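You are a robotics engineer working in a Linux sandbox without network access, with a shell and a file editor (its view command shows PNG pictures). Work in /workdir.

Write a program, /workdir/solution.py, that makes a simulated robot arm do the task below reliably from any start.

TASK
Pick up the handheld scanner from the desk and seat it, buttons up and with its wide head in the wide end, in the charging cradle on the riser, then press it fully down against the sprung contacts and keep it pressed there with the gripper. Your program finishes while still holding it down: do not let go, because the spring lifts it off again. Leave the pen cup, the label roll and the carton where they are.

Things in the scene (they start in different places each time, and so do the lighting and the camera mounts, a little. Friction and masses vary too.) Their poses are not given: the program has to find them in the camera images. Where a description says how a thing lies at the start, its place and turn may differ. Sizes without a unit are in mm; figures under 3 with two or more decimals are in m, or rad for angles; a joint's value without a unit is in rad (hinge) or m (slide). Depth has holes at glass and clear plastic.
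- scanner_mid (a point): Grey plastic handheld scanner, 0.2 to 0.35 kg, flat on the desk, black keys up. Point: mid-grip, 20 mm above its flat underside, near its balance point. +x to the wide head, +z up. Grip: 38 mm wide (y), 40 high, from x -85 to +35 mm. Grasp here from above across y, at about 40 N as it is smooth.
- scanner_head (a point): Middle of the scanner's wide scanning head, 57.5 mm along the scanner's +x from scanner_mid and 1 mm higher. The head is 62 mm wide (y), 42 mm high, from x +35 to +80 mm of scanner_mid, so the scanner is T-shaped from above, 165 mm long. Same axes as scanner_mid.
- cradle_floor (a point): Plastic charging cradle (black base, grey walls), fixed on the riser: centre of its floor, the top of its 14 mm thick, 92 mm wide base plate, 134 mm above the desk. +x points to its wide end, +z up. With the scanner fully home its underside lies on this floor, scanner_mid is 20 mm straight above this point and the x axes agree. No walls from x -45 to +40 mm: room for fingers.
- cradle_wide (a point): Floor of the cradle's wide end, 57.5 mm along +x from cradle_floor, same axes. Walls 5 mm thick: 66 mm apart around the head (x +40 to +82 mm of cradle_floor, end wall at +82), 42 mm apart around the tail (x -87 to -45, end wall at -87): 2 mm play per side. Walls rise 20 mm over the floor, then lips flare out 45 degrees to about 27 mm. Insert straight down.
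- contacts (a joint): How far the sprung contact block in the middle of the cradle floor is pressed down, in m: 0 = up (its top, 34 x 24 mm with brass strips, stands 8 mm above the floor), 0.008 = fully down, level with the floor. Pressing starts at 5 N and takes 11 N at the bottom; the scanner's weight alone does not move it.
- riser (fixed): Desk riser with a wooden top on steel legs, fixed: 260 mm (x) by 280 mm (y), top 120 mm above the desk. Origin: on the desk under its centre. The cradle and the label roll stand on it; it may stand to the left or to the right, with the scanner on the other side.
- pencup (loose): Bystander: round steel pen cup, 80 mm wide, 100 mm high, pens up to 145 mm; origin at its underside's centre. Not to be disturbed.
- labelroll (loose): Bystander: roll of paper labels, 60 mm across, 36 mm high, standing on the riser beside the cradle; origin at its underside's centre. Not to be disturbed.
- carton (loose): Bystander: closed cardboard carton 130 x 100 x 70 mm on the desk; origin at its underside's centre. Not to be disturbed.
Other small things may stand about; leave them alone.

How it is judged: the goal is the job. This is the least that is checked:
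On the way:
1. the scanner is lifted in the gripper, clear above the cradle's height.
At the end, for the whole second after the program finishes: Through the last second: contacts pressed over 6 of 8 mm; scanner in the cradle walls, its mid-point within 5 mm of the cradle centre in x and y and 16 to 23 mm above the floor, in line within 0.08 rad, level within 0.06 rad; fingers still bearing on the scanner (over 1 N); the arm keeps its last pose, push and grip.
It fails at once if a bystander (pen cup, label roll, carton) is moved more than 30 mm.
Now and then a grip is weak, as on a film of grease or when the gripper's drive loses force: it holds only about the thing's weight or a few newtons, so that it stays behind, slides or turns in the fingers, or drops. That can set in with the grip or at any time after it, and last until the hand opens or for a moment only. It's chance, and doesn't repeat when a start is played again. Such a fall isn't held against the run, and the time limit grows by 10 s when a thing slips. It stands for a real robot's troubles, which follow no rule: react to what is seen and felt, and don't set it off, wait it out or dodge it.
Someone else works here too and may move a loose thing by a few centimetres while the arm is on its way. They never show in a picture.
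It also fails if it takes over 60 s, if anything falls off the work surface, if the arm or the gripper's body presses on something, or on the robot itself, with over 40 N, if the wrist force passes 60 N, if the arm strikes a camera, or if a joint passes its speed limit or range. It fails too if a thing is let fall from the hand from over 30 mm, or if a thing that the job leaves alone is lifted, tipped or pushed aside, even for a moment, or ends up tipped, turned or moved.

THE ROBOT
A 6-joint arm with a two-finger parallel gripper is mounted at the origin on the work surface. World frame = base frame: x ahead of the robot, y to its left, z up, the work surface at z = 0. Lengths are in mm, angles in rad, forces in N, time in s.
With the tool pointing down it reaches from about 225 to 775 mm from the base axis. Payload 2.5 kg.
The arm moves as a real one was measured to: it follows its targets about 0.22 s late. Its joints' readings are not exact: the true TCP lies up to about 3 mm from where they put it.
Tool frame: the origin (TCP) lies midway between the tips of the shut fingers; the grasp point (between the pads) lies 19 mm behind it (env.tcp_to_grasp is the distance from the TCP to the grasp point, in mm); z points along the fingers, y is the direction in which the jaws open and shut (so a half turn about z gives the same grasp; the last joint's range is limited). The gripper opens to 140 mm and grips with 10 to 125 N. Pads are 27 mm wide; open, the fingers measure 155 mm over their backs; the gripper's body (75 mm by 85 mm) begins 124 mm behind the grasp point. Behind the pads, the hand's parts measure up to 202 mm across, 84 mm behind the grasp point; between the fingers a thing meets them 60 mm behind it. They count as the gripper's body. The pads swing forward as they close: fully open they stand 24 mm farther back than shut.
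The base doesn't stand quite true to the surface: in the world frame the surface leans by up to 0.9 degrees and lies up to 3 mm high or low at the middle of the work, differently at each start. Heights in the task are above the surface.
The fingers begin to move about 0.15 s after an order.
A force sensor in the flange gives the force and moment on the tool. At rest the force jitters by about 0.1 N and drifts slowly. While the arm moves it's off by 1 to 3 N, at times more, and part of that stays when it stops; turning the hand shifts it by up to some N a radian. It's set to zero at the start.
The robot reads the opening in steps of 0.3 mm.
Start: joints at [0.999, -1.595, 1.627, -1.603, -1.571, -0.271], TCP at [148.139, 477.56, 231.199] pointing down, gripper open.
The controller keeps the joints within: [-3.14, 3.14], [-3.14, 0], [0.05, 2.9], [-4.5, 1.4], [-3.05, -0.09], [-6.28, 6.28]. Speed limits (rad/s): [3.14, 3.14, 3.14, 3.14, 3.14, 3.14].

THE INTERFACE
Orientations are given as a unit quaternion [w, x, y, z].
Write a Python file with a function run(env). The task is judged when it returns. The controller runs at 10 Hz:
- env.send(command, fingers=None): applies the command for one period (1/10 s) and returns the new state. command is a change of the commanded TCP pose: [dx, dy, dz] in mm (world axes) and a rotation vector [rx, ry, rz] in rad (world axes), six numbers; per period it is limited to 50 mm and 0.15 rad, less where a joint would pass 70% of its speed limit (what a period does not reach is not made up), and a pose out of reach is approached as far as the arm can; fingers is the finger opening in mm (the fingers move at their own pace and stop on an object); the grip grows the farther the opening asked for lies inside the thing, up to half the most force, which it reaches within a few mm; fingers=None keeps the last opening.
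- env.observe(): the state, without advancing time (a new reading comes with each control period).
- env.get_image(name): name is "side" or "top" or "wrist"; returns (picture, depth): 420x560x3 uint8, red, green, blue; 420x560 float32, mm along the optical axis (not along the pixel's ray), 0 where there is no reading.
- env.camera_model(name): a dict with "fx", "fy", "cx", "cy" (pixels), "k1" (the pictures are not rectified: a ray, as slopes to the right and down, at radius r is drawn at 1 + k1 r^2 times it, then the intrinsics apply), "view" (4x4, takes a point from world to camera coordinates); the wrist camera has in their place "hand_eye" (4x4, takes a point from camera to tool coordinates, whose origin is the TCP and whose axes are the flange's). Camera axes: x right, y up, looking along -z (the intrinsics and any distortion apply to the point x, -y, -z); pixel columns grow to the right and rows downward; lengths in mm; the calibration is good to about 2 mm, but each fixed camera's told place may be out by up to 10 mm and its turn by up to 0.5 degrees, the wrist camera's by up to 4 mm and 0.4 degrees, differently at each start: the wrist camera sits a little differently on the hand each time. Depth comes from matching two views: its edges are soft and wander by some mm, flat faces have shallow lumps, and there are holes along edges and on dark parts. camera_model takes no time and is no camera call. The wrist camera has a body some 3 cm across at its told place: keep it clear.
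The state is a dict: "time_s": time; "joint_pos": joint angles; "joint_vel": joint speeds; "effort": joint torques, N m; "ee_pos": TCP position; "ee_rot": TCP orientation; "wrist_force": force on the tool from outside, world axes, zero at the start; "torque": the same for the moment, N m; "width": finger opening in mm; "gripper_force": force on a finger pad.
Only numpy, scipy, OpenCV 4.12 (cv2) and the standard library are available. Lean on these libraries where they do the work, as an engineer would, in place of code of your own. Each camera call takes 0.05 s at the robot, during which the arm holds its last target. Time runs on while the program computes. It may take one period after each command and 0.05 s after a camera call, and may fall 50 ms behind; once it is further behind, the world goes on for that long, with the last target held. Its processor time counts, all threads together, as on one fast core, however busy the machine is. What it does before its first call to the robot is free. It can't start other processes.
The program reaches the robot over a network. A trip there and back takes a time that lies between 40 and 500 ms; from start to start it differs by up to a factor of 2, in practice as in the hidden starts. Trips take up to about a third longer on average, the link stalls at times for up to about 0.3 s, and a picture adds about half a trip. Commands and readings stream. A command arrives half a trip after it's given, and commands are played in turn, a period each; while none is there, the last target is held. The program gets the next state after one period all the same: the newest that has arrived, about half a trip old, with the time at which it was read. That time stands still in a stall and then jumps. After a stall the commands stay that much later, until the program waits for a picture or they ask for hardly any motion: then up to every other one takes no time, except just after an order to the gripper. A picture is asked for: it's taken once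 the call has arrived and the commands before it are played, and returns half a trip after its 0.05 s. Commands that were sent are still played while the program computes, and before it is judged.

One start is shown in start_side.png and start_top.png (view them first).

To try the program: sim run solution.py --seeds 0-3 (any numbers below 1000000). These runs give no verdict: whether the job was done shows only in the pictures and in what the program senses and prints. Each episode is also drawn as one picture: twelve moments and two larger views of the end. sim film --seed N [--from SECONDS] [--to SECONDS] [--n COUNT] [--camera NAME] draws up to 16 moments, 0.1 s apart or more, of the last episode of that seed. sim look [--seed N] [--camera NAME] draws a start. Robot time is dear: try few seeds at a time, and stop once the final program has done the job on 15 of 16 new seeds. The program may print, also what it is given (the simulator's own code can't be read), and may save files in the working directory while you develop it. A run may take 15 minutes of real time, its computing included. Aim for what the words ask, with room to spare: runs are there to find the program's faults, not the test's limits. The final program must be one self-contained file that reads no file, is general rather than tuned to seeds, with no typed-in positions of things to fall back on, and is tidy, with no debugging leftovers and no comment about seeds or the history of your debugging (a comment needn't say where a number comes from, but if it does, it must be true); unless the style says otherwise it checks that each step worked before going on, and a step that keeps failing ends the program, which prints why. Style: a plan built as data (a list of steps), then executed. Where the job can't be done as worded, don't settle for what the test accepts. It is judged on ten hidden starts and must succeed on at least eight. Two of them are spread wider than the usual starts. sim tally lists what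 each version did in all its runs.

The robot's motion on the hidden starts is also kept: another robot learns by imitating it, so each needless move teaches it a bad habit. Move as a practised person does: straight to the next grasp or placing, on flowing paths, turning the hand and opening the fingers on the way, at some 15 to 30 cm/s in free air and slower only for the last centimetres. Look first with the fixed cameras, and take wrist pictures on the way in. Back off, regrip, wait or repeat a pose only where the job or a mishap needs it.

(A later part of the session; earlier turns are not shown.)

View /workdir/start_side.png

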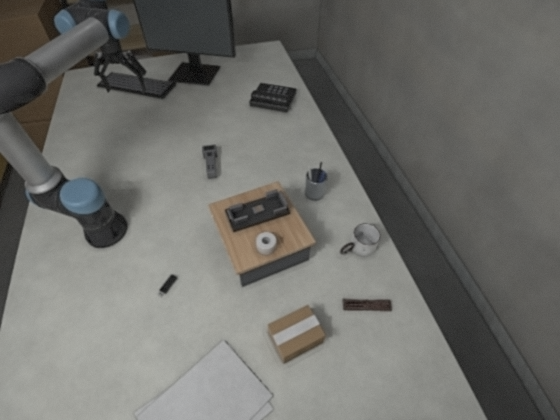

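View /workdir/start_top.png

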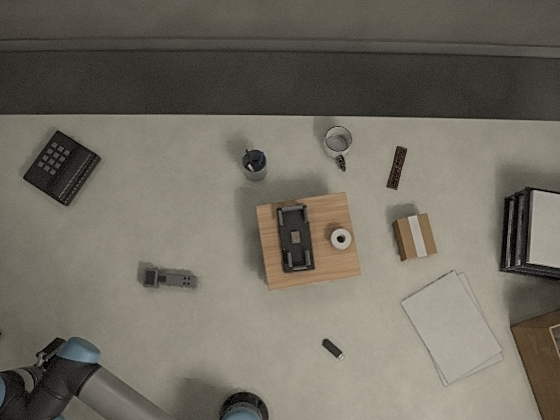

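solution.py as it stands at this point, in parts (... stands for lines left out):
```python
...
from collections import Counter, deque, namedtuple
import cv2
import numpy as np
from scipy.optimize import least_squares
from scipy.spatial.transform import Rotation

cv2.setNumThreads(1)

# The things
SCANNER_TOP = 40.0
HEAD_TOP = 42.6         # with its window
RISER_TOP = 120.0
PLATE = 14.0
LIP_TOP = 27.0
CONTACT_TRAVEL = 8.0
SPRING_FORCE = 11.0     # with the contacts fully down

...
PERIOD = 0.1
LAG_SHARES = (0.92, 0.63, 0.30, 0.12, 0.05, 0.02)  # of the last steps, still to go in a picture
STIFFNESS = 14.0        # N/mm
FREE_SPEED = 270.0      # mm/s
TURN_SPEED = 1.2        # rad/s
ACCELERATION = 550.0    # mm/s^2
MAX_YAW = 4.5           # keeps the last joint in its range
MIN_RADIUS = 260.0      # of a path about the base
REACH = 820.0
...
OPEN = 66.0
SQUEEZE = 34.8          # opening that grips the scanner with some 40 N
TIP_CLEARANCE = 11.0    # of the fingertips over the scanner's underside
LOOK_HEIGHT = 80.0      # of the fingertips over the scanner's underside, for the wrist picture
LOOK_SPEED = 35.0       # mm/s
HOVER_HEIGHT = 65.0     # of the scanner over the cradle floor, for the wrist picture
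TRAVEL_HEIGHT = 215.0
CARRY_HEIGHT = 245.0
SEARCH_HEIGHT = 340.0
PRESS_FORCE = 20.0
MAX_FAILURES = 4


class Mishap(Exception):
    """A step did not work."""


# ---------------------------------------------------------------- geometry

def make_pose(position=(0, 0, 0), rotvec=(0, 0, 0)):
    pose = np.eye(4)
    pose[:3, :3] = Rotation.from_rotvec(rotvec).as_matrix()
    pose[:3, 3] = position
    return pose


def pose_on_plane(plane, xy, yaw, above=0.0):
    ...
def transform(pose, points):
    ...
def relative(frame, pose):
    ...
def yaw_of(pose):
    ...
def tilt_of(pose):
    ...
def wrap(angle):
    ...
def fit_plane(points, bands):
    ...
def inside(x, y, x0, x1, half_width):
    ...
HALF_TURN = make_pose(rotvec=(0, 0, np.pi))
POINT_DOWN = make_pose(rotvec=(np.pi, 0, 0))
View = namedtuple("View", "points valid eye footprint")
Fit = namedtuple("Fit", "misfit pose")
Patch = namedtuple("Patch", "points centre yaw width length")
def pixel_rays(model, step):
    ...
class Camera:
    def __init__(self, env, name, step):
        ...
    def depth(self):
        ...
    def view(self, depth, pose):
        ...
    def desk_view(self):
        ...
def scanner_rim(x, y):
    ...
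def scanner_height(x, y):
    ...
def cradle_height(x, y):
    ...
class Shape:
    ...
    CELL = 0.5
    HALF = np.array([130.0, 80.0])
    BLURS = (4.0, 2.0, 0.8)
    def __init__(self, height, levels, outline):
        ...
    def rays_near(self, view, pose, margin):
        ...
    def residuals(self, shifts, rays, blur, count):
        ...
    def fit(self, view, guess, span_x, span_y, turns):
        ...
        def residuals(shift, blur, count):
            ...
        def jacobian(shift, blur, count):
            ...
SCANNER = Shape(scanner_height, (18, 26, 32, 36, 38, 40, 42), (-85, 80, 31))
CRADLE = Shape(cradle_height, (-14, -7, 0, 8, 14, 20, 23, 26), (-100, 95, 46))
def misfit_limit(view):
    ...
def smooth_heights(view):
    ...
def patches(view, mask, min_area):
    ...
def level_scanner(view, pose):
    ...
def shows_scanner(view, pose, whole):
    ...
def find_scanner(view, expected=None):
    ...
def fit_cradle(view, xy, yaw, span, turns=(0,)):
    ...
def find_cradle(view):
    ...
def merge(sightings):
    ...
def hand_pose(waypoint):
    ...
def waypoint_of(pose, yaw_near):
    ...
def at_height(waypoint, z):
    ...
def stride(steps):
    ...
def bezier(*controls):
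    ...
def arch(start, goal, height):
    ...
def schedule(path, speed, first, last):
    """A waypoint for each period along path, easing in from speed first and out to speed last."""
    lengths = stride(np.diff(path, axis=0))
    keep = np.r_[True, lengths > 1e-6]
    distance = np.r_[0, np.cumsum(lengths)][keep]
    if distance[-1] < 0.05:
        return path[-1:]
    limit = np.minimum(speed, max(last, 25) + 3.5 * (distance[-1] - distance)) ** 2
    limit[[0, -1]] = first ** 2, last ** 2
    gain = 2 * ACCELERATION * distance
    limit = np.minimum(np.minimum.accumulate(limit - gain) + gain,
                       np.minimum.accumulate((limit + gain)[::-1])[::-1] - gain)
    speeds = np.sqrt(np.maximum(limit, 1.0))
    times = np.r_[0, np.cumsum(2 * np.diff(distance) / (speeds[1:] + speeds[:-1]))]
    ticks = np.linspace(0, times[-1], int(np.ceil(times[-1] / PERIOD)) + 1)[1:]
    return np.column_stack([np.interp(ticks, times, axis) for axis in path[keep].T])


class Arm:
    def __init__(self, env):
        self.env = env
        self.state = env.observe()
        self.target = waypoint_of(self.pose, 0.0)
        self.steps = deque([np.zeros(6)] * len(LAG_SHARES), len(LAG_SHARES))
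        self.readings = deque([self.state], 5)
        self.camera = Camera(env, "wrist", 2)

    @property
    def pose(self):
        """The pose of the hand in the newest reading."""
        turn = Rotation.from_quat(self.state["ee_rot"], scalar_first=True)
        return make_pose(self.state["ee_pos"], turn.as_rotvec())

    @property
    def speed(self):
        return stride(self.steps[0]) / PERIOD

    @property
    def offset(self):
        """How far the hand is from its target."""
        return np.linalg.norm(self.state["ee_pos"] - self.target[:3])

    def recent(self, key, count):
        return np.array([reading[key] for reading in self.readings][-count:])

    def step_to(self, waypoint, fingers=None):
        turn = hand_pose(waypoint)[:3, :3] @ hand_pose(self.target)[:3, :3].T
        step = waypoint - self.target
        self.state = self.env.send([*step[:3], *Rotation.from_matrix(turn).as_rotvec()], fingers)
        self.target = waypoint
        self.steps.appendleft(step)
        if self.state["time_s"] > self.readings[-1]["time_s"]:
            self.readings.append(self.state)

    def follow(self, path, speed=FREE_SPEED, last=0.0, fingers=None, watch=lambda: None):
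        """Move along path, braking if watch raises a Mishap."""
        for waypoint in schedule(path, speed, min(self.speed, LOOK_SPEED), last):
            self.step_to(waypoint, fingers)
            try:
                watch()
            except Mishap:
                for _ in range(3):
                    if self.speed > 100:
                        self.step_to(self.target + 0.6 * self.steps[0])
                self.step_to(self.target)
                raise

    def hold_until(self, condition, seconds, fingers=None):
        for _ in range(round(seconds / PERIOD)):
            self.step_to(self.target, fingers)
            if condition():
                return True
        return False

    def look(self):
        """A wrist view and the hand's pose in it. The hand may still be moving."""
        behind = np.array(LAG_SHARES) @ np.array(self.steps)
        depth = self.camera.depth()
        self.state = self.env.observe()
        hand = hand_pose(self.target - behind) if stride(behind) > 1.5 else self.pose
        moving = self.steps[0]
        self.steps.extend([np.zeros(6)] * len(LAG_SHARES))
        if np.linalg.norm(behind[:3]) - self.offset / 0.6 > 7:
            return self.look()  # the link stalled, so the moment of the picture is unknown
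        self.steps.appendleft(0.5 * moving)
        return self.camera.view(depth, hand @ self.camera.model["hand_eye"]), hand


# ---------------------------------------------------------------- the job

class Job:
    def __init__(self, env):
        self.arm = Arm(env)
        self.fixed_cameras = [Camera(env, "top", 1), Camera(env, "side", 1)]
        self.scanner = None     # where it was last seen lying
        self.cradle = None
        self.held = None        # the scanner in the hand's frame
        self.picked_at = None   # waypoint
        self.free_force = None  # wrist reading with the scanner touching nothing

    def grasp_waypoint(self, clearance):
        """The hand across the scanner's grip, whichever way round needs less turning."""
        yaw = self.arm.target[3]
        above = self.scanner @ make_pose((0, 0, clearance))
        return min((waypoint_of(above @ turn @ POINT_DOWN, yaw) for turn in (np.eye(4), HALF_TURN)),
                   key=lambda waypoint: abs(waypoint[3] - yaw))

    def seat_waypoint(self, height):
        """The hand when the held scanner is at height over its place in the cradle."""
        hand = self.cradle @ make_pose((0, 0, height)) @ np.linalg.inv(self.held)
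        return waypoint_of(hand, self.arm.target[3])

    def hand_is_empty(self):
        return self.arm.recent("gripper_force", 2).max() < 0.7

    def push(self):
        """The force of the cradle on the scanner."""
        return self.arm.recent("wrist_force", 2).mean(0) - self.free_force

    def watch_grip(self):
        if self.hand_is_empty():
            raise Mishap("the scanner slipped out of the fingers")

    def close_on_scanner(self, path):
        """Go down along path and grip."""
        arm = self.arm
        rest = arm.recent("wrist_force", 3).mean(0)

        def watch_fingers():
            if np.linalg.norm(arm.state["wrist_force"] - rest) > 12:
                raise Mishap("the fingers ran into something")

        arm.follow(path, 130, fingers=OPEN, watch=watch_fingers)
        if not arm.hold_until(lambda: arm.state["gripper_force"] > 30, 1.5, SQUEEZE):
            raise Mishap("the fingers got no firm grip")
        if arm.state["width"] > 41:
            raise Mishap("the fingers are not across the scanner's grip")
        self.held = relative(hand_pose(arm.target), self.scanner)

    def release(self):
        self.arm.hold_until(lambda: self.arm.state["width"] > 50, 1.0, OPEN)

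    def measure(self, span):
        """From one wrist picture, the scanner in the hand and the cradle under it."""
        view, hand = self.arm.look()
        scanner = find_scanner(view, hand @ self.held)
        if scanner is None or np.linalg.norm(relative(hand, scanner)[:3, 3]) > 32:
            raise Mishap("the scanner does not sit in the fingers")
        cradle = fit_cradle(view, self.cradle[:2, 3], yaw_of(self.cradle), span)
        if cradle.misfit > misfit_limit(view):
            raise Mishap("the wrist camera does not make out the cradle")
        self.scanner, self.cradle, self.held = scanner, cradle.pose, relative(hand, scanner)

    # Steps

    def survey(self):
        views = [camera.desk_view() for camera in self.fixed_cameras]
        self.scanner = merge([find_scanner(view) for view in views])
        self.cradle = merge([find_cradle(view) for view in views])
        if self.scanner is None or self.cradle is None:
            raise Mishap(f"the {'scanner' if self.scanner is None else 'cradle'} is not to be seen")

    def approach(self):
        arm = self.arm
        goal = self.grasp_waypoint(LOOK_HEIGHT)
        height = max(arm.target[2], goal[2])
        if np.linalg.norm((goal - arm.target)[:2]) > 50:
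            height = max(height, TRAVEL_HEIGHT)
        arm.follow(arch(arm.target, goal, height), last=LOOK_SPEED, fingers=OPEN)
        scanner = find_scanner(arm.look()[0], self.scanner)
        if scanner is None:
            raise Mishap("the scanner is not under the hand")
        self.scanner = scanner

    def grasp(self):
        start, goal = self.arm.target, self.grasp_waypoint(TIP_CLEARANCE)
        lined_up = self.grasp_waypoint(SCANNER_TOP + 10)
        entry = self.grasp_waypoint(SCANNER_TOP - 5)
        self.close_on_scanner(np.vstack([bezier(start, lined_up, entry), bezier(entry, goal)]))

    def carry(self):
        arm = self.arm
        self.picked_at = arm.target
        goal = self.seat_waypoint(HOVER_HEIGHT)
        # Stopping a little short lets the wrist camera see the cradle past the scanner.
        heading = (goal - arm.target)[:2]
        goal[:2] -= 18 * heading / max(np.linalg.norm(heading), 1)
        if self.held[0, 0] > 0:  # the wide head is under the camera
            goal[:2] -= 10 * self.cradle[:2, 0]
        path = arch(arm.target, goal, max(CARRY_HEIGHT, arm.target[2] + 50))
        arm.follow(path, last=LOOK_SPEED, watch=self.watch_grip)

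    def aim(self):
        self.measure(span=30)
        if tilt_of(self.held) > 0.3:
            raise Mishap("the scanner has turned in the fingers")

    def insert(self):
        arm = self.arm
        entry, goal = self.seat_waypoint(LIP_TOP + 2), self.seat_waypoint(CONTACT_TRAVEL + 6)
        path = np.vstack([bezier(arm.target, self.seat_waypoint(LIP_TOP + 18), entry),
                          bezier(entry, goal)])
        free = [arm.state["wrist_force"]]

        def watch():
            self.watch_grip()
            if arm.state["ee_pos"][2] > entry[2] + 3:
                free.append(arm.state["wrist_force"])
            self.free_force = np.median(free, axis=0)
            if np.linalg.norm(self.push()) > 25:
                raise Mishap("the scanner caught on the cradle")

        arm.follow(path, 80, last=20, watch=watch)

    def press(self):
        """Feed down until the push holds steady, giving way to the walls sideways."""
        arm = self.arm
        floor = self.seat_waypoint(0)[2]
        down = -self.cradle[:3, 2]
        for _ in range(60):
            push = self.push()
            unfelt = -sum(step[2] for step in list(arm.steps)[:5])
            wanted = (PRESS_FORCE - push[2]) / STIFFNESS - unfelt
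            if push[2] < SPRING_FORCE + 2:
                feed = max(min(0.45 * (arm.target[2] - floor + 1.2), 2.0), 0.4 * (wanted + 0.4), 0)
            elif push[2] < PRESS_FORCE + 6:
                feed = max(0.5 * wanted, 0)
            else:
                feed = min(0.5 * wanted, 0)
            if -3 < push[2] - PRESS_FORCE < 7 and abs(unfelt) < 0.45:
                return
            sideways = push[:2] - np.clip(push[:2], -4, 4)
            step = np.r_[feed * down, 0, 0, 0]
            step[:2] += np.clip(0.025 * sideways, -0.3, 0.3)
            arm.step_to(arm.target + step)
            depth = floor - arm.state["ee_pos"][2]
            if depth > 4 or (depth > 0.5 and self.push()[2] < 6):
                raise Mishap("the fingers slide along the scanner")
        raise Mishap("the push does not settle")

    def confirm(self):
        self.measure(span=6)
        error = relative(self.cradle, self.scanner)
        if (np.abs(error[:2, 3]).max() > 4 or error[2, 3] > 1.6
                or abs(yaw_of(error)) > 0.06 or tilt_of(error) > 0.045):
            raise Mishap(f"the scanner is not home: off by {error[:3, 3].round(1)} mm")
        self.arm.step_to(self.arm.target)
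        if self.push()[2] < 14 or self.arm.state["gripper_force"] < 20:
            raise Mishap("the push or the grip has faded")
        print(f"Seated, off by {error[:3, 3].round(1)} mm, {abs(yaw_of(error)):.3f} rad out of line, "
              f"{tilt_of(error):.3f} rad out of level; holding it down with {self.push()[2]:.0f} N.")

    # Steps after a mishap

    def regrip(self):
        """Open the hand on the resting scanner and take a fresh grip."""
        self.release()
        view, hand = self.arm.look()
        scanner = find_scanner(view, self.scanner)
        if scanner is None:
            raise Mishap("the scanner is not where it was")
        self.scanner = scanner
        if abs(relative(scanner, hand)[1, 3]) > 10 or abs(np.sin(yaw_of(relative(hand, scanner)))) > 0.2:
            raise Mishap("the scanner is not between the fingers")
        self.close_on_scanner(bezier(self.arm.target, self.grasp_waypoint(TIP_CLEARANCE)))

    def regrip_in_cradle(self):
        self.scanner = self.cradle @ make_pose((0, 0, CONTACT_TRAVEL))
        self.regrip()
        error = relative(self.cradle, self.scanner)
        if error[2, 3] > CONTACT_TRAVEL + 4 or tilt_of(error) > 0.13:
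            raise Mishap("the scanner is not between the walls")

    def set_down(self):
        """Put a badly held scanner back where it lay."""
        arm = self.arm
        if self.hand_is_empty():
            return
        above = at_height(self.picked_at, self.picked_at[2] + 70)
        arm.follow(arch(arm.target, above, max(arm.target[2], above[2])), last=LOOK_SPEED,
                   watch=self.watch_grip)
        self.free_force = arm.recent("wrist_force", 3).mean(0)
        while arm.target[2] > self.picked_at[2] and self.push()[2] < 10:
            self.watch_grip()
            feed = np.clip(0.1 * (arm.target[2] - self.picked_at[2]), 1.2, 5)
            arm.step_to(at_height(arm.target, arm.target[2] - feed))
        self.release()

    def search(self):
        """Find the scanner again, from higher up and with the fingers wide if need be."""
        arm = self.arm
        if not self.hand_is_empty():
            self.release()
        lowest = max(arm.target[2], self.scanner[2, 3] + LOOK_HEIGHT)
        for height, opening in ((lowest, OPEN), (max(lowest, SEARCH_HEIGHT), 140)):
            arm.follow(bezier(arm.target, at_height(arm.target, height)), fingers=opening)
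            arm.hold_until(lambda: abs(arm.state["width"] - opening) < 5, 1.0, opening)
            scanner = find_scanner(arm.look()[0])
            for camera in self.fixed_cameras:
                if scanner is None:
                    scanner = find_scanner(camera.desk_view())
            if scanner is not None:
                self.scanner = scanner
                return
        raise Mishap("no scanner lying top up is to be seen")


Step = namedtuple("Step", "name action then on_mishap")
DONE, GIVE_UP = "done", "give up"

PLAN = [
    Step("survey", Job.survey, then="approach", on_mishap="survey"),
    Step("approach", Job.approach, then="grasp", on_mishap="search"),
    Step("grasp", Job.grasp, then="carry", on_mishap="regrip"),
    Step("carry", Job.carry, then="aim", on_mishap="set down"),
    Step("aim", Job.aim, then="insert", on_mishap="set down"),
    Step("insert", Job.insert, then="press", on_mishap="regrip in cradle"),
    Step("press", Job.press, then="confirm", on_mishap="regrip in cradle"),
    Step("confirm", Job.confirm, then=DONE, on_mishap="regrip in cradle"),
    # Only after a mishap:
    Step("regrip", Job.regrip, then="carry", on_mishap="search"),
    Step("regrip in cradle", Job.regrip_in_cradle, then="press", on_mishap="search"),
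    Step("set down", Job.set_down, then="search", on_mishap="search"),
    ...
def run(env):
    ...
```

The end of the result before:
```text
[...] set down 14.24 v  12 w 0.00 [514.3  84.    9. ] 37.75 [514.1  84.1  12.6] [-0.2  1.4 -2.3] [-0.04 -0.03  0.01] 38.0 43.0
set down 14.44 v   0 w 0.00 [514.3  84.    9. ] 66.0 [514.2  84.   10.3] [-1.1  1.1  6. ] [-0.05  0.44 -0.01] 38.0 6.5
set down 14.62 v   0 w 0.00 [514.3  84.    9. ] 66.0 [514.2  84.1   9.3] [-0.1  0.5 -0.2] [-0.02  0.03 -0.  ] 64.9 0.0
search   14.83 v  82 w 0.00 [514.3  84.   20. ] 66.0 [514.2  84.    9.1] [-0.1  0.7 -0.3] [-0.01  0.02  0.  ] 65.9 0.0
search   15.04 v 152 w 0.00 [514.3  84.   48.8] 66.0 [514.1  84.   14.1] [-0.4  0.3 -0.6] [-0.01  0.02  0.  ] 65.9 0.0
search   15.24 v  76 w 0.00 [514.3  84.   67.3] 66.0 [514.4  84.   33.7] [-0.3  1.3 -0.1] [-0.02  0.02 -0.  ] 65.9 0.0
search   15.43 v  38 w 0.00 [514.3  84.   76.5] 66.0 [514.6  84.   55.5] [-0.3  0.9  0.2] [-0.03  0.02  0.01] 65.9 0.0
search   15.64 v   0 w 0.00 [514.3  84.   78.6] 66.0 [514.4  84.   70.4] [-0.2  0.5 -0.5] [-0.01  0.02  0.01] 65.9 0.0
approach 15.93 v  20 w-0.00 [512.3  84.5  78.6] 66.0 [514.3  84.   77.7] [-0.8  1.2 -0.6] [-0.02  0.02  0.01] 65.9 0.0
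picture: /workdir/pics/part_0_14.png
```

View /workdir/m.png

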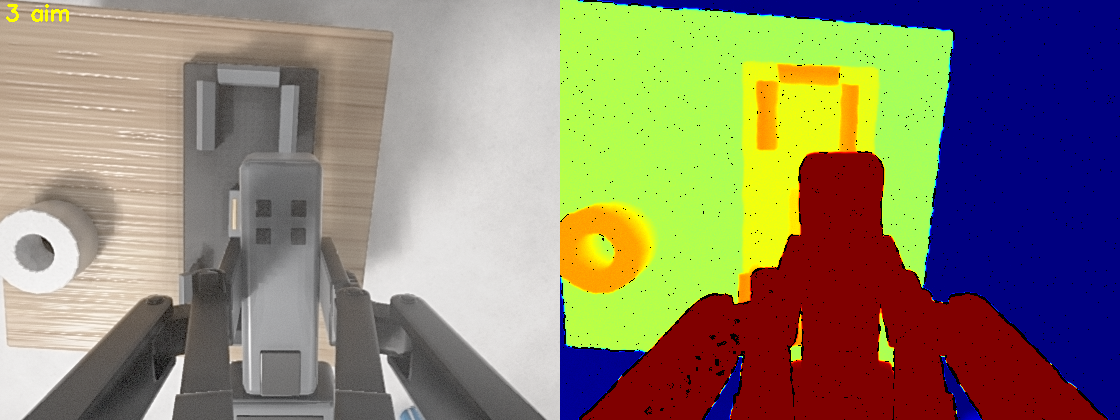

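```bash
cd /workdir; python3 - <<'E'
s=open('solution.py').read()
def rep(a,b):
    global s
    assert s.count(a)==1,a
    s=s.replace(a,b)
rep('''    """A step did not work."""
''','''    """A step did not work."""


class Bump(Mishap):
    """The hand, or what it holds, met something on its way down."""
''')
rep('''    @property
    def speed(self):
        return stride(self.steps[0]) / PERIOD

    @property
    def offset(self):
        """How far the hand is from its target."""
        return np.linalg.norm(self.state["ee_pos"] - self.target[:3])

''','')
rep('''        self.readings = deque([self.state], 5)
''','''        self.speed = 0.0
        self.readings = deque([self.state], 5)
''')
rep('''        self.target = waypoint
''','''        self.target, self.speed = waypoint, stride(step) / PERIOD
''')
rep('''        """Move along path, braking if watch raises a Mishap."""''','''        """Move along path. If watch raises a Bump, take the push off; if another Mishap, brake."""''')
rep('''            except Mishap:
                for _ in range(3):''','''            except Bump:
                rise = np.clip(self.state["ee_pos"][2] + 1 - self.target[2], 0, 45)
                self.step_to(at_height(self.target, self.target[2] + rise))
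                raise
            except Mishap:
                for _ in range(3):''')
rep('''        hand = hand_pose(self.target - behind) if stride(behind) > 1.5 else self.pose
        moving = self.steps[0]
        self.steps.extend([np.zeros(6)] * len(LAG_SHARES))
        if np.linalg.norm(behind[:3]) - self.offset / 0.6 > 7:
            return self.look()  # the link stalled, so the moment of the picture is unknown
        self.steps.appendleft(0.5 * moving)
''','''        self.steps.extend([np.zeros(6)] * len(LAG_SHARES))
        still_behind = np.linalg.norm(self.target[:3] - self.state["ee_pos"])
        if np.linalg.norm(behind[:3]) - still_behind / 0.6 > 5:
            return self.look()  # the link stalled, so the moment of the picture is unknown
        hand = hand_pose(self.target - behind) if stride(behind) > 1.5 else self.pose
''')
rep('raise Mishap("the fingers ran into something")','raise Bump("the fingers ran into something")')
rep('raise Mishap("the scanner caught on the cradle")','raise Bump("the scanner caught on the cradle")')
rep('''        return self.arm.recent("gripper_force", 2).max() < 0.7
''','''        shut = self.arm.state["width"] < SQUEEZE + 2
        return self.arm.recent("gripper_force", 2 if shut else 5).max() < 0.7
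''')
rep('''        self.regrip()
        error = relative''','''        self.regrip()

    def check_walls(self):
        error = relative''')
rep('''    Step("regrip in cradle", Job.regrip_in_cradle, then="press", on_mishap="search"),
''','''    Step("regrip in cradle", Job.regrip_in_cradle, then="check walls", on_mishap="search"),
    Step("check walls", Job.check_walls, then="press", on_mishap="carry"),
''')
rep('''        arm.follow(arch(arm.target, above, max(arm.target[2], above[2])), last=LOOK_SPEED,
                   watch=self.watch_grip)''','''        height = max(arm.target[2], above[2])
        if np.linalg.norm((above - arm.target)[:2]) > 50:
            height = max(height, CARRY_HEIGHT)
        arm.follow(arch(arm.target, above, height), last=2 * LOOK_SPEED, watch=self.watch_grip)''')
rep("np.clip(0.1 * (arm.target[2] - self.picked_at[2]), 1.2, 5)","np.clip(0.13 * (arm.target[2] - self.picked_at[2]), 1.5, 7)")
rep("# with its window","# as the depth camera sees it")
open('solution.py','w').write(s)
E
cat -n solution.py | sed -n '1,60p;185,700p'; awk 'length>104{print FILENAME": "FNR": "length}' solution.py
```

```text
     1	"""Seat the handheld scanner in its charging cradle and hold it down on the contacts.
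     2	
     3	Lengths are in mm, angles in rad, forces in N. A pose is a 4x4 matrix. The scanner's
     4	frame lies on its underside below scanner_mid and the cradle's frame is cradle_floor,
     5	so the two frames coincide when the scanner is home. The steps are listed in PLAN.
     6	"""
     7	from collections import Counter, deque, namedtuple
     8	
     9	import cv2
    10	import numpy as np
    11	from scipy.optimize import least_squares
    12	from scipy.spatial.transform import Rotation
    13	
    14	cv2.setNumThreads(1)
    15	
    16	# The things
    17	SCANNER_TOP = 40.0
    18	HEAD_TOP = 42.6         # as the depth camera sees it
    19	RISER_TOP = 120.0
    20	PLATE = 14.0
    21	LIP_TOP = 27.0
    22	CONTACT_TRAVEL = 8.0
    23	SPRING_FORCE = 11.0     # with the contacts fully down
    24	
    25	# The robot
    26	PERIOD = 0.1
    27	LAG_SHARES = (0.92, 0.63, 0.30, 0.12, 0.05, 0.02)  # of the last steps, still to go in a picture
    28	STIFFNESS = 14.0        # N/mm
    29	FREE_SPEED = 270.0      # mm/s
    30	TURN_SPEED = 1.2        # rad/s
    31	ACCELERATION = 550.0    # mm/s^2
    32	MAX_YAW = 4.5           # keeps the last joint in its range
    33	MIN_RADIUS = 260.0      # of a path about the base
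    34	REACH = 820.0
    35	
    36	# The way the job is done
    37	OPEN = 66.0
    38	SQUEEZE = 34.8          # opening that grips the scanner with some 40 N
    39	TIP_CLEARANCE = 11.0    # of the fingertips over the scanner's underside
    40	LOOK_HEIGHT = 80.0      # of the fingertips over the scanner's underside, for the wrist picture
    41	LOOK_SPEED = 35.0       # mm/s
    42	HOVER_HEIGHT = 65.0     # of the scanner over the cradle floor, for the wrist picture
    43	TRAVEL_HEIGHT = 215.0
    44	CARRY_HEIGHT = 245.0
    45	SEARCH_HEIGHT = 340.0
    46	PRESS_FORCE = 20.0
    47	MAX_FAILURES = 4
    48	
    49	
    50	class Mishap(Exception):
    51	    """A step did not work."""
    52	
    53	
    54	class Bump(Mishap):
    55	    """The hand, or what it holds, met something on its way down."""
    56	
    57	
    58	# ---------------------------------------------------------------- geometry
    59	
    60	def make_pose(position=(0, 0, 0), rotvec=(0, 0, 0)):
   185	    def __init__(self, height, levels, outline):
   186	        x, y = np.meshgrid(*(np.arange(-h, h, self.CELL) + self.CELL / 2 for h in self.HALF))
   187	        relief = height(x, y)
   188	        self.levels = np.array(levels, float)
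   189	        self.middles = (self.levels[1:] + self.levels[:-1]) / 2
   190	        self.outline = outline
   191	        self.slices = {
   192	            blur: [cv2.GaussianBlur((relief > z).astype(np.float32), (0, 0), blur / self.CELL)
   193	                   for z in self.middles]
   194	            for blur in self.BLURS}
   195	
   196	    def rays_near(self, view, pose, margin):
   197	        """Rays that pass the thing at pose unhidden, shuffled: slopes, measured heights, eye."""
   198	        to_local = np.linalg.inv(pose)
   199	        local, eye = cv2.transform(view.points, to_local[:3]), transform(to_local, view.eye)
   200	        nearer = view.valid & (local[..., 2] > self.levels[-1] + 8)
   201	        hidden = cv2.dilate(nearer.astype(np.uint8), np.ones((5, 5), np.uint8)) > 0
   202	        local = local[view.valid & ~hidden]
   203	        slopes = (local[:, :2] - eye[:2]) / (local[:, 2:] - eye[2])
   204	        x, y = (eye[:2] + slopes * (self.middles.mean() - eye[2])).T
   205	        passing = np.flatnonzero(inside(x, y, *self.outline) > -margin)
   206	        passing = np.random.default_rng(0).permutation(passing)[:4000]
   207	        return slopes[passing], np.maximum(local[passing, 2], self.levels[0]), eye
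   208	
   209	    def residuals(self, shifts, rays, blur, count):
   210	        """Measured minus predicted heights, a row for each shift (x, y, turn) of the thing."""
   211	        slopes, heights, eye = rays
   212	        unturn = np.exp(-1j * shifts[:, 2:]) / self.CELL
   213	        slopes = (unturn * (slopes[:count] @ [1, 1j])).astype(np.complex64)
   214	        foot = unturn * ((eye[:2] - shifts[:, :2]) @ [1, 1j])[:, None]
   215	        foot = (foot + (self.HALF / self.CELL - 0.5) @ [1, 1j]).astype(np.complex64)
   216	        blocked, predicted = 0.0, self.levels[0]
   217	        for k in reversed(range(len(self.middles))):
   218	            cells = foot + slopes * np.float32(self.middles[k] - eye[2])
   219	            cells = cells.view(np.float32).reshape(*slopes.shape, 2)
   220	            blocked = np.maximum(blocked, cv2.remap(self.slices[blur][k], cells, None,
   221	                                                    cv2.INTER_LINEAR))
   222	            predicted = predicted + blocked * float(self.levels[k + 1] - self.levels[k])
   223	        return heights[:count] - predicted
   224	
   225	    def fit(self, view, guess, span_x, span_y, turns):
   226	        """Slide and turn guess in its own plane until the shape explains the depth picture."""
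   227	        rays = self.rays_near(view, guess, 15 + max(span_x, span_y))
   228	        if len(rays[1]) < 300:
   229	            return Fit(np.inf, guess)
   230	        starts = np.array([(x * np.cos(turn) - y * np.sin(turn), x * np.sin(turn) + y * np.cos(turn), turn)
   231	                           for x in np.arange(-span_x, span_x + 1, 6.0)
   232	                           for y in np.arange(-span_y, span_y + 1, 6.0) for turn in turns])
   233	        shift = starts[np.abs(self.residuals(starts, rays, self.BLURS[0], 700)).sum(1).argmin()]
   234	        nudges = np.array([0.2, 0.2, 0.003])
   235	
   236	        def residuals(shift, blur, count):
   237	            return self.residuals(shift[None], rays, blur, count)[0]
   238	
   239	        def jacobian(shift, blur, count):
   240	            rows = self.residuals(shift + np.vstack([np.zeros(3), np.diag(nudges)]), rays, blur, count)
   241	            return (rows[1:] - rows[0]).T / nudges
   242	
   243	        for blur, count in zip(self.BLURS, (1000, 1500, 4000)):
   244	            if blur == self.BLURS[-1]:
   245	                guess = guess @ make_pose((*shift[:2], 0), (0, 0, shift[2]))
   246	                rays, shift = self.rays_near(view, guess, 7), np.zeros(3)
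   247	                if len(rays[1]) < 200:
   248	                    return Fit(np.inf, guess)
   249	            shift = least_squares(residuals, shift, jacobian, args=(blur, count), loss="soft_l1",
   250	                                  f_scale=2 + blur, x_scale=20 * nudges, ftol=1e-3, max_nfev=6).x
   251	        misfit = np.abs(residuals(shift, blur, count)).mean()
   252	        return Fit(misfit, guess @ make_pose((*shift[:2], 0), (0, 0, shift[2])))
   253	
   254	
   255	SCANNER = Shape(scanner_height, (18, 26, 32, 36, 38, 40, 42), (-85, 80, 31))
   256	CRADLE = Shape(cradle_height, (-14, -7, 0, 8, 14, 20, 23, 26), (-100, 95, 46))
   257	
   258	
   259	def misfit_limit(view):
   260	    """The mean height error that a true match stays under; far views are noisier."""
   261	    return 2.2 + np.median(view.footprint[view.valid][::50])
   262	
   263	
   264	def smooth_heights(view):
   265	    weight = view.valid.astype(np.float32)
   266	    return (cv2.GaussianBlur(view.points[..., 2] * weight, (0, 0), 1.0)
   267	            / np.maximum(cv2.GaussianBlur(weight, (0, 0), 1.0), 1e-6))
   268	
   269	
   270	def patches(view, mask, min_area):
   271	    """The connected patches of mask, measured along and across their main axis."""
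   272	    _, labels, stats, _ = cv2.connectedComponentsWithStats(mask.astype(np.uint8), connectivity=4)
   273	    for label in np.flatnonzero(stats[1:, cv2.CC_STAT_AREA] > 60) + 1:
   274	        member = (labels == label) & view.valid
   275	        if np.sum(view.footprint[member] ** 2) > min_area:
   276	            points = view.points[member]
   277	            axes = np.linalg.eigh(np.cov(points[:, :2].T))[1]
   278	            low, high = np.percentile(points[:, :2] @ axes, (0.5, 99.5), axis=0)
   279	            yield Patch(points, axes @ (low + high) / 2, np.arctan2(axes[1, 1], axes[0, 1]), *(high - low))
   280	
   281	
   282	def level_scanner(view, pose):
   283	    """Correct a scanner pose's height and tilt from the points on its top face."""
   284	    local = cv2.transform(view.points, np.linalg.inv(pose)[:3])
   285	    local = local[view.valid & (np.abs(local[..., 2] - SCANNER_TOP) < 7)]
   286	    x, y = local[:, 0], local[:, 1]
   287	    local[:, 2] -= scanner_height(x, y)
   288	    smooth = (scanner_rim(x, y) > 5) & ((x < 12) | (x > 41))  # not the raised key at the neck
   289	    return pose @ pose_on_plane(fit_plane(local[smooth], (4, 2.5)), (0, 0), 0)
   290	
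   291	
   292	def shows_scanner(view, pose, whole):
   293	    """Whether the picture bears out a scanner's flat T at pose; if whole, on both of its sides."""
   294	    to_local = np.linalg.inv(pose)
   295	    local, eye = cv2.transform(view.points, to_local[:3]), transform(to_local, view.eye)
   296	    unhidden = view.valid & (local[..., 2] < SCANNER_TOP + 20)
   297	    rays, z, pixel = local[unhidden] - eye, local[unhidden][:, 2], view.footprint[unhidden]
   298	    x, y = (eye[:2] + rays[:, :2] * (SCANNER_TOP - 3 - eye[2]) / rays[:, 2:]).T
   299	    on_top = np.abs(z - SCANNER_TOP - 1) < 3 + 4 * pixel
   300	    lower = z < SCANNER_TOP - 6
   301	    checks = [(scanner_rim(x, y) > 3, on_top, 0.85, 2200)]  # zone, test, share, least area seen
   302	    for side in (1, -1):
   303	        checks += [(inside(x, y - 24 * side, 40, 75, 2.5) > 0, on_top, 0.6, 50 * whole),
   304	                   (inside(x, y - 29 * side, -80, 28, 4) > 0, lower, 0.6, 50 * whole)]
   305	    for zone, test, share, least in checks:
   306	        seen, agreeing = np.sum(pixel[zone] ** 2), np.sum(pixel[zone & test] ** 2)
   307	        if seen < least or agreeing + 15 < share * seen:
   308	            return False
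   309	    return True
   310	
   311	
   312	def find_scanner(view, expected=None):
   313	    """The pose of the scanner, top up: about as expected, or else anywhere. None if not seen."""
   314	    heights = smooth_heights(view)
   315	    flat = (np.hypot(*np.gradient(heights)) < 0.8 * view.footprint) & (heights > 22)
   316	    candidates = [patch for patch in patches(view, flat, 900)
   317	                  if 50 < patch.length < 185 and patch.width < 80 and np.hypot(*patch.centre) < REACH]
   318	    for patch in sorted(candidates, key=lambda patch: abs(patch.length - 140)):
   319	        guess = pose_on_plane(fit_plane(patch.points, (5, 3)), patch.centre, patch.yaw, -SCANNER_TOP)
   320	        slender = patch.length > 1.8 * patch.width
   321	        turns = np.linspace(0, 2 * np.pi, 2 if slender else 24, endpoint=False)
   322	        if expected is not None:
   323	            offset = guess[:3, 3] - expected[:3, 3]
   324	            if np.hypot(*offset[:2]) > 120 or abs(offset[2]) > 35:
   325	                continue
   326	            turns = turns[np.cos(turns + patch.yaw - yaw_of(expected)) > (0 if slender else 0.8)]
   327	        fit = SCANNER.fit(view, guess, 6 * ((220 - patch.length) // 15), 0, turns)
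   328	        if fit.misfit < misfit_limit(view) and shows_scanner(view, fit.pose, expected is None):
   329	            return level_scanner(view, fit.pose)
   330	    return None
   331	
   332	
   333	def fit_cradle(view, xy, yaw, span, turns=(0,)):
   334	    """The cradle near xy, standing on the riser top that is seen around it."""
   335	    x, y, z = np.moveaxis(view.points, -1, 0)
   336	    points = view.points[view.valid & (np.hypot(x - xy[0], y - xy[1]) < 170)
   337	                         & (np.abs(z - RISER_TOP) < 22)]
   338	    if len(points) < 300:
   339	        return Fit(np.inf, None)
   340	    wood = points[np.abs(points[:, 2] - np.percentile(points[:, 2], 35)) < 6]
   341	    guess = pose_on_plane(fit_plane(wood, (4, 2.5)), xy, yaw, PLATE)
   342	    return CRADLE.fit(view, guess, span, span, turns)
   343	
   344	
   345	def find_cradle(view):
   346	    """The pose of the cradle in a fixed camera's view, or None."""
   347	    floor = np.abs(smooth_heights(view) - RISER_TOP - PLATE - 2) < 9
   348	    floor = cv2.morphologyEx(floor.astype(np.uint8), cv2.MORPH_OPEN, np.ones((3, 3), np.uint8))
   349	    fits = [fit_cradle(view, patch.centre, patch.yaw + end_for_end, 18, (-0.15, 0, 0.15))
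   350	            for patch in patches(view, floor, 4000) if 110 < patch.length < 240
   351	            for end_for_end in (0, np.pi)]
   352	    best = min(fits, key=lambda fit: fit.misfit, default=Fit(np.inf, None))
   353	    return best.pose if best.misfit < misfit_limit(view) else None
   354	
   355	
   356	def merge(sightings):
   357	    """A level pose averaged from the first sighting and those that agree with it, or None."""
   358	    poses = [pose for pose in sightings if pose is not None]
   359	    if not poses:
   360	        return None
   361	    poses = [pose for pose in poses if np.linalg.norm((pose - poses[0])[:3, 3]) < 45
   362	             and abs(yaw_of(relative(poses[0], pose))) < 0.2]
   363	    mean = np.mean(poses, axis=0)
   364	    return make_pose(mean[:3, 3], (0, 0, yaw_of(mean)))
   365	
   366	
   367	# ---------------------------------------------------------------- motion
   368	# A waypoint of the hand is (x, y, z, yaw, tilt about x, tilt about y), with yaw unwrapped.
   369	
   370	def hand_pose(waypoint):
   371	    return (make_pose(waypoint[:3], (*waypoint[4:], 0))
   372	            @ make_pose(rotvec=(0, 0, waypoint[3])) @ POINT_DOWN)
   373	
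   374	
   375	def waypoint_of(pose, yaw_near):
   376	    up = -pose[:3, 2]
   377	    tilt = np.array([-up[1], up[0], 0]) / np.sinc(tilt_of(pose) / np.pi)
   378	    yaw = yaw_near + wrap(yaw_of(make_pose(rotvec=-tilt) @ pose) - yaw_near)
   379	    if abs(yaw) > MAX_YAW:
   380	        yaw -= np.copysign(2 * np.pi, yaw)
   381	    return np.array([*pose[:3, 3], yaw, *tilt[:2]])
   382	
   383	
   384	def at_height(waypoint, z):
   385	    return np.array([*waypoint[:2], z, *waypoint[3:]])
   386	
   387	
   388	def stride(steps):
   389	    """Length of steps between waypoints, a turn counting as the travel that takes as long."""
   390	    return np.maximum(np.linalg.norm(steps[..., :3], axis=-1),
   391	                      np.linalg.norm(steps[..., 3:], axis=-1) * FREE_SPEED / TURN_SPEED)
   392	
   393	
   394	def bezier(*controls):
   395	    """A densely sampled straight line (two controls) or rounded corner (three)."""
   396	    u = np.linspace(0, 1, 80)[:, None]
   397	    while len(controls) > 1:
   398	        controls = [a + (b - a) * u for a, b in zip(controls, controls[1:])]
   399	    return controls[0]
   400	
   401	
   402	def arch(start, goal, height):
   403	    """Up from start, across at height while turning, and down onto goal, in one curve."""
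< truncated lines 280-296 >
...eturn path[-1:]
   421	    limit = np.minimum(speed, max(last, 25) + 3.5 * (distance[-1] - distance)) ** 2
   422	    limit[[0, -1]] = first ** 2, last ** 2
   423	    gain = 2 * ACCELERATION * distance
   424	    limit = np.minimum(np.minimum.accumulate(limit - gain) + gain,
   425	                       np.minimum.accumulate((limit + gain)[::-1])[::-1] - gain)
   426	    speeds = np.sqrt(np.maximum(limit, 1.0))
   427	    times = np.r_[0, np.cumsum(2 * np.diff(distance) / (speeds[1:] + speeds[:-1]))]
   428	    ticks = np.linspace(0, times[-1], int(np.ceil(times[-1] / PERIOD)) + 1)[1:]
   429	    return np.column_stack([np.interp(ticks, times, axis) for axis in path[keep].T])
   430	
   431	
   432	class Arm:
   433	    def __init__(self, env):
   434	        self.env = env
   435	        self.state = env.observe()
   436	        self.target = waypoint_of(self.pose, 0.0)
   437	        self.steps = deque([np.zeros(6)] * len(LAG_SHARES), len(LAG_SHARES))
   438	        self.speed = 0.0
   439	        self.readings = deque([self.state], 5)
   440	        self.camera = Camera(env, "wrist", 2)
   441	
   442	    @property
   443	    def pose(self):
   444	        """The pose of the hand in the newest reading."""
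   445	        turn = Rotation.from_quat(self.state["ee_rot"], scalar_first=True)
   446	        return make_pose(self.state["ee_pos"], turn.as_rotvec())
   447	
   448	    def recent(self, key, count):
   449	        return np.array([reading[key] for reading in self.readings][-count:])
   450	
   451	    def step_to(self, waypoint, fingers=None):
   452	        turn = hand_pose(waypoint)[:3, :3] @ hand_pose(self.target)[:3, :3].T
   453	        step = waypoint - self.target
   454	        self.state = self.env.send([*step[:3], *Rotation.from_matrix(turn).as_rotvec()], fingers)
   455	        self.target, self.speed = waypoint, stride(step) / PERIOD
   456	        self.steps.appendleft(step)
   457	        if self.state["time_s"] > self.readings[-1]["time_s"]:
   458	            self.readings.append(self.state)
   459	
   460	    def follow(self, path, speed=FREE_SPEED, last=0.0, fingers=None, watch=lambda: None):
   461	        """Move along path. If watch raises a Bump, take the push off; if another Mishap, brake."""
   462	        for waypoint in schedule(path, speed, min(self.speed, LOOK_SPEED), last):
   463	            self.step_to(waypoint, fingers)
   464	            try:
   465	                watch()
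   466	            except Bump:
   467	                rise = np.clip(self.state["ee_pos"][2] + 1 - self.target[2], 0, 45)
   468	                self.step_to(at_height(self.target, self.target[2] + rise))
   469	                raise
   470	            except Mishap:
   471	                for _ in range(3):
   472	                    if self.speed > 100:
   473	                        self.step_to(self.target + 0.6 * self.steps[0])
   474	                self.step_to(self.target)
   475	                raise
   476	
   477	    def hold_until(self, condition, seconds, fingers=None):
   478	        for _ in range(round(seconds / PERIOD)):
   479	            self.step_to(self.target, fingers)
   480	            if condition():
   481	                return True
   482	        return False
   483	
   484	    def look(self):
   485	        """A wrist view and the hand's pose in it. The hand may still be moving."""
   486	        behind = np.array(LAG_SHARES) @ np.array(self.steps)
   487	        depth = self.camera.depth()
   488	        self.state = self.env.observe()
   489	        self.steps.extend([np.zeros(6)] * len(LAG_SHARES))
   490	        still_behind = np.linalg.norm(self.target[:3] - self.state["ee_pos"])
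   491	        if np.linalg.norm(behind[:3]) - still_behind / 0.6 > 5:
   492	            return self.look()  # the link stalled, so the moment of the picture is unknown
   493	        hand = hand_pose(self.target - behind) if stride(behind) > 1.5 else self.pose
   494	        return self.camera.view(depth, hand @ self.camera.model["hand_eye"]), hand
   495	
   496	
   497	# ---------------------------------------------------------------- the job
   498	
   499	class Job:
   500	    def __init__(self, env):
   501	        self.arm = Arm(env)
   502	        self.fixed_cameras = [Camera(env, "top", 1), Camera(env, "side", 1)]
   503	        self.scanner = None     # where it was last seen lying
   504	        self.cradle = None
   505	        self.held = None        # the scanner in the hand's frame
   506	        self.picked_at = None   # waypoint
   507	        self.free_force = None  # wrist reading with the scanner touching nothing
   508	
   509	    def grasp_waypoint(self, clearance):
   510	        """The hand across the scanner's grip, whichever way round needs less turning."""
   511	        yaw = self.arm.target[3]
   512	        above = self.scanner @ make_pose((0, 0, clearance))
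   513	        return min((waypoint_of(above @ turn @ POINT_DOWN, yaw) for turn in (np.eye(4), HALF_TURN)),
   514	                   key=lambda waypoint: abs(waypoint[3] - yaw))
   515	
   516	    def seat_waypoint(self, height):
   517	        """The hand when the held scanner is at height over its place in the cradle."""
   518	        hand = self.cradle @ make_pose((0, 0, height)) @ np.linalg.inv(self.held)
   519	        return waypoint_of(hand, self.arm.target[3])
   520	
   521	    def hand_is_empty(self):
   522	        shut = self.arm.state["width"] < SQUEEZE + 2
   523	        return self.arm.recent("gripper_force", 2 if shut else 5).max() < 0.7
   524	
   525	    def push(self):
   526	        """The force of the cradle on the scanner."""
   527	        return self.arm.recent("wrist_force", 2).mean(0) - self.free_force
   528	
   529	    def watch_grip(self):
   530	        if self.hand_is_empty():
   531	            raise Mishap("the scanner slipped out of the fingers")
   532	
   533	    def close_on_scanner(self, path):
   534	        """Go down along path and grip."""
   535	        arm = self.arm
   536	        rest = arm.recent("wrist_force", 3).mean(0)
   537	
   538	        def watch_fingers():
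   539	            if np.linalg.norm(arm.state["wrist_force"] - rest) > 12:
   540	                raise Bump("the fingers ran into something")
   541	
   542	        arm.follow(path, 130, fingers=OPEN, watch=watch_fingers)
   543	        if not arm.hold_until(lambda: arm.state["gripper_force"] > 30, 1.5, SQUEEZE):
   544	            raise Mishap("the fingers got no firm grip")
   545	        if arm.state["width"] > 41:
   546	            raise Mishap("the fingers are not across the scanner's grip")
   547	        self.held = relative(hand_pose(arm.target), self.scanner)
   548	
   549	    def release(self):
   550	        self.arm.hold_until(lambda: self.arm.state["width"] > 50, 1.0, OPEN)
   551	
   552	    def measure(self, span):
   553	        """From one wrist picture, the scanner in the hand and the cradle under it."""
   554	        view, hand = self.arm.look()
   555	        scanner = find_scanner(view, hand @ self.held)
   556	        if scanner is None or np.linalg.norm(relative(hand, scanner)[:3, 3]) > 32:
   557	            raise Mishap("the scanner does not sit in the fingers")
   558	        cradle = fit_cradle(view, self.cradle[:2, 3], yaw_of(self.cradle), span)
   559	        if cradle.misfit > misfit_limit(view):
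   560	            raise Mishap("the wrist camera does not make out the cradle")
   561	        self.scanner, self.cradle, self.held = scanner, cradle.pose, relative(hand, scanner)
   562	
   563	    # Steps
   564	
   565	    def survey(self):
   566	        views = [camera.desk_view() for camera in self.fixed_cameras]
   567	        self.scanner = merge([find_scanner(view) for view in views])
   568	        self.cradle = merge([find_cradle(view) for view in views])
   569	        if self.scanner is None or self.cradle is None:
   570	            raise Mishap(f"the {'scanner' if self.scanner is None else 'cradle'} is not to be seen")
   571	
   572	    def approach(self):
   573	        arm = self.arm
   574	        goal = self.grasp_waypoint(LOOK_HEIGHT)
   575	        height = max(arm.target[2], goal[2])
   576	        if np.linalg.norm((goal - arm.target)[:2]) > 50:
   577	            height = max(height, TRAVEL_HEIGHT)
   578	        arm.follow(arch(arm.target, goal, height), last=LOOK_SPEED, fingers=OPEN)
   579	        scanner = find_scanner(arm.look()[0], self.scanner)
   580	        if scanner is None:
   581	            raise Mishap("the scanner is not under the hand")
   582	        self.scanner = scanner
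   583	
   584	    def grasp(self):
   585	        start, goal = self.arm.target, self.grasp_waypoint(TIP_CLEARANCE)
   586	        lined_up = self.grasp_waypoint(SCANNER_TOP + 10)
   587	        entry = self.grasp_waypoint(SCANNER_TOP - 5)
   588	        self.close_on_scanner(np.vstack([bezier(start, lined_up, entry), bezier(entry, goal)]))
   589	
   590	    def carry(self):
   591	        arm = self.arm
   592	        self.picked_at = arm.target
   593	        goal = self.seat_waypoint(HOVER_HEIGHT)
   594	        # Stopping a little short lets the wrist camera see the cradle past the scanner.
   595	        heading = (goal - arm.target)[:2]
   596	        goal[:2] -= 18 * heading / max(np.linalg.norm(heading), 1)
   597	        if self.held[0, 0] > 0:  # the wide head is under the camera
   598	            goal[:2] -= 10 * self.cradle[:2, 0]
   599	        path = arch(arm.target, goal, max(CARRY_HEIGHT, arm.target[2] + 50))
   600	        arm.follow(path, last=LOOK_SPEED, watch=self.watch_grip)
   601	
   602	    def aim(self):
   603	        self.measure(span=30)
   604	        if tilt_of(self.held) > 0.3:
   605	            raise Mishap("the scanner has turned in the fingers")
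   606	
   607	    def insert(self):
   608	        arm = self.arm
   609	        entry, goal = self.seat_waypoint(LIP_TOP + 2), self.seat_waypoint(CONTACT_TRAVEL + 6)
   610	        path = np.vstack([bezier(arm.target, self.seat_waypoint(LIP_TOP + 18), entry),
   611	                          bezier(entry, goal)])
   612	        free = [arm.state["wrist_force"]]
   613	
   614	        def watch():
   615	            self.watch_grip()
   616	            if arm.state["ee_pos"][2] > entry[2] + 3:
   617	                free.append(arm.state["wrist_force"])
   618	            self.free_force = np.median(free, axis=0)
   619	            if np.linalg.norm(self.push()) > 25:
   620	                raise Bump("the scanner caught on the cradle")
   621	
   622	        arm.follow(path, 80, last=20, watch=watch)
   623	
   624	    def press(self):
   625	        """Feed down until the push holds steady, giving way to the walls sideways."""
   626	        arm = self.arm
   627	        floor = self.seat_waypoint(0)[2]
   628	        down = -self.cradle[:3, 2]
   629	        for _ in range(60):
   630	            push = self.push()
   631	            unfelt = -sum(step[2] for step in list(arm.steps)[:5])
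   632	            wanted = (PRESS_FORCE - push[2]) / STIFFNESS - unfelt
   633	            if push[2] < SPRING_FORCE + 2:
   634	                feed = max(min(0.45 * (arm.target[2] - floor + 1.2), 2.0), 0.4 * (wanted + 0.4), 0)
   635	            elif push[2] < PRESS_FORCE + 6:
   636	                feed = max(0.5 * wanted, 0)
   637	            else:
   638	                feed = min(0.5 * wanted, 0)
   639	            if -3 < push[2] - PRESS_FORCE < 7 and abs(unfelt) < 0.45:
   640	                return
   641	            sideways = push[:2] - np.clip(push[:2], -4, 4)
   642	            step = np.r_[feed * down, 0, 0, 0]
   643	            step[:2] += np.clip(0.025 * sideways, -0.3, 0.3)
   644	            arm.step_to(arm.target + step)
   645	            depth = floor - arm.state["ee_pos"][2]
   646	            if depth > 4 or (depth > 0.5 and self.push()[2] < 6):
   647	                raise Mishap("the fingers slide along the scanner")
   648	        raise Mishap("the push does not settle")
   649	
   650	    def confirm(self):
   651	        self.measure(span=6)
   652	        error = relative(self.cradle, self.scanner)
   653	        if (np.abs(error[:2, 3]).max() > 4 or error[2, 3] > 1.6
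   654	                or abs(yaw_of(error)) > 0.06 or tilt_of(error) > 0.045):
   655	            raise Mishap(f"the scanner is not home: off by {error[:3, 3].round(1)} mm")
   656	        self.arm.step_to(self.arm.target)
   657	        if self.push()[2] < 14 or self.arm.state["gripper_force"] < 20:
   658	            raise Mishap("the push or the grip has faded")
   659	        print(f"Seated, off by {error[:3, 3].round(1)} mm, {abs(yaw_of(error)):.3f} rad out of line, "
   660	              f"{tilt_of(error):.3f} rad out of level; holding it down with {self.push()[2]:.0f} N.")
   661	
   662	    # Steps after a mishap
   663	
   664	    def regrip(self):
   665	        """Open the hand on the resting scanner and take a fresh grip."""
   666	        self.release()
   667	        view, hand = self.arm.look()
   668	        scanner = find_scanner(view, self.scanner)
   669	        if scanner is None:
   670	            raise Mishap("the scanner is not where it was")
   671	        self.scanner = scanner
   672	        if abs(relative(scanner, hand)[1, 3]) > 10 or abs(np.sin(yaw_of(relative(hand, scanner)))) > 0.2:
   673	            raise Mishap("the scanner is not between the fingers")
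   674	        self.close_on_scanner(bezier(self.arm.target, self.grasp_waypoint(TIP_CLEARANCE)))
   675	
   676	    def regrip_in_cradle(self):
   677	        self.scanner = self.cradle @ make_pose((0, 0, CONTACT_TRAVEL))
   678	        self.regrip()
   679	
   680	    def check_walls(self):
   681	        error = relative(self.cradle, self.scanner)
   682	        if error[2, 3] > CONTACT_TRAVEL + 4 or tilt_of(error) > 0.13:
   683	            raise Mishap("the scanner is not between the walls")
   684	
   685	    def set_down(self):
   686	        """Put a badly held scanner back where it lay."""
   687	        arm = self.arm
   688	        if self.hand_is_empty():
   689	            return
   690	        above = at_height(self.picked_at, self.picked_at[2] + 70)
   691	        height = max(arm.target[2], above[2])
   692	        if np.linalg.norm((above - arm.target)[:2]) > 50:
   693	            height = max(height, CARRY_HEIGHT)
   694	        arm.follow(arch(arm.target, above, height), last=2 * LOOK_SPEED, watch=self.watch_grip)
   695	        self.free_force = arm.recent("wrist_force", 3).mean(0)
   696	        while arm.target[2] > self.picked_at[2] and self.push()[2] < 10:
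   697	            self.watch_grip()
   698	            feed = np.clip(0.13 * (arm.target[2] - self.picked_at[2]), 1.5, 7)
   699	            arm.step_to(at_height(arm.target, arm.target[2] - feed))
   700	        self.release()
solution.py: 230: 107
solution.py: 279: 107
solution.py: 672: 105
```

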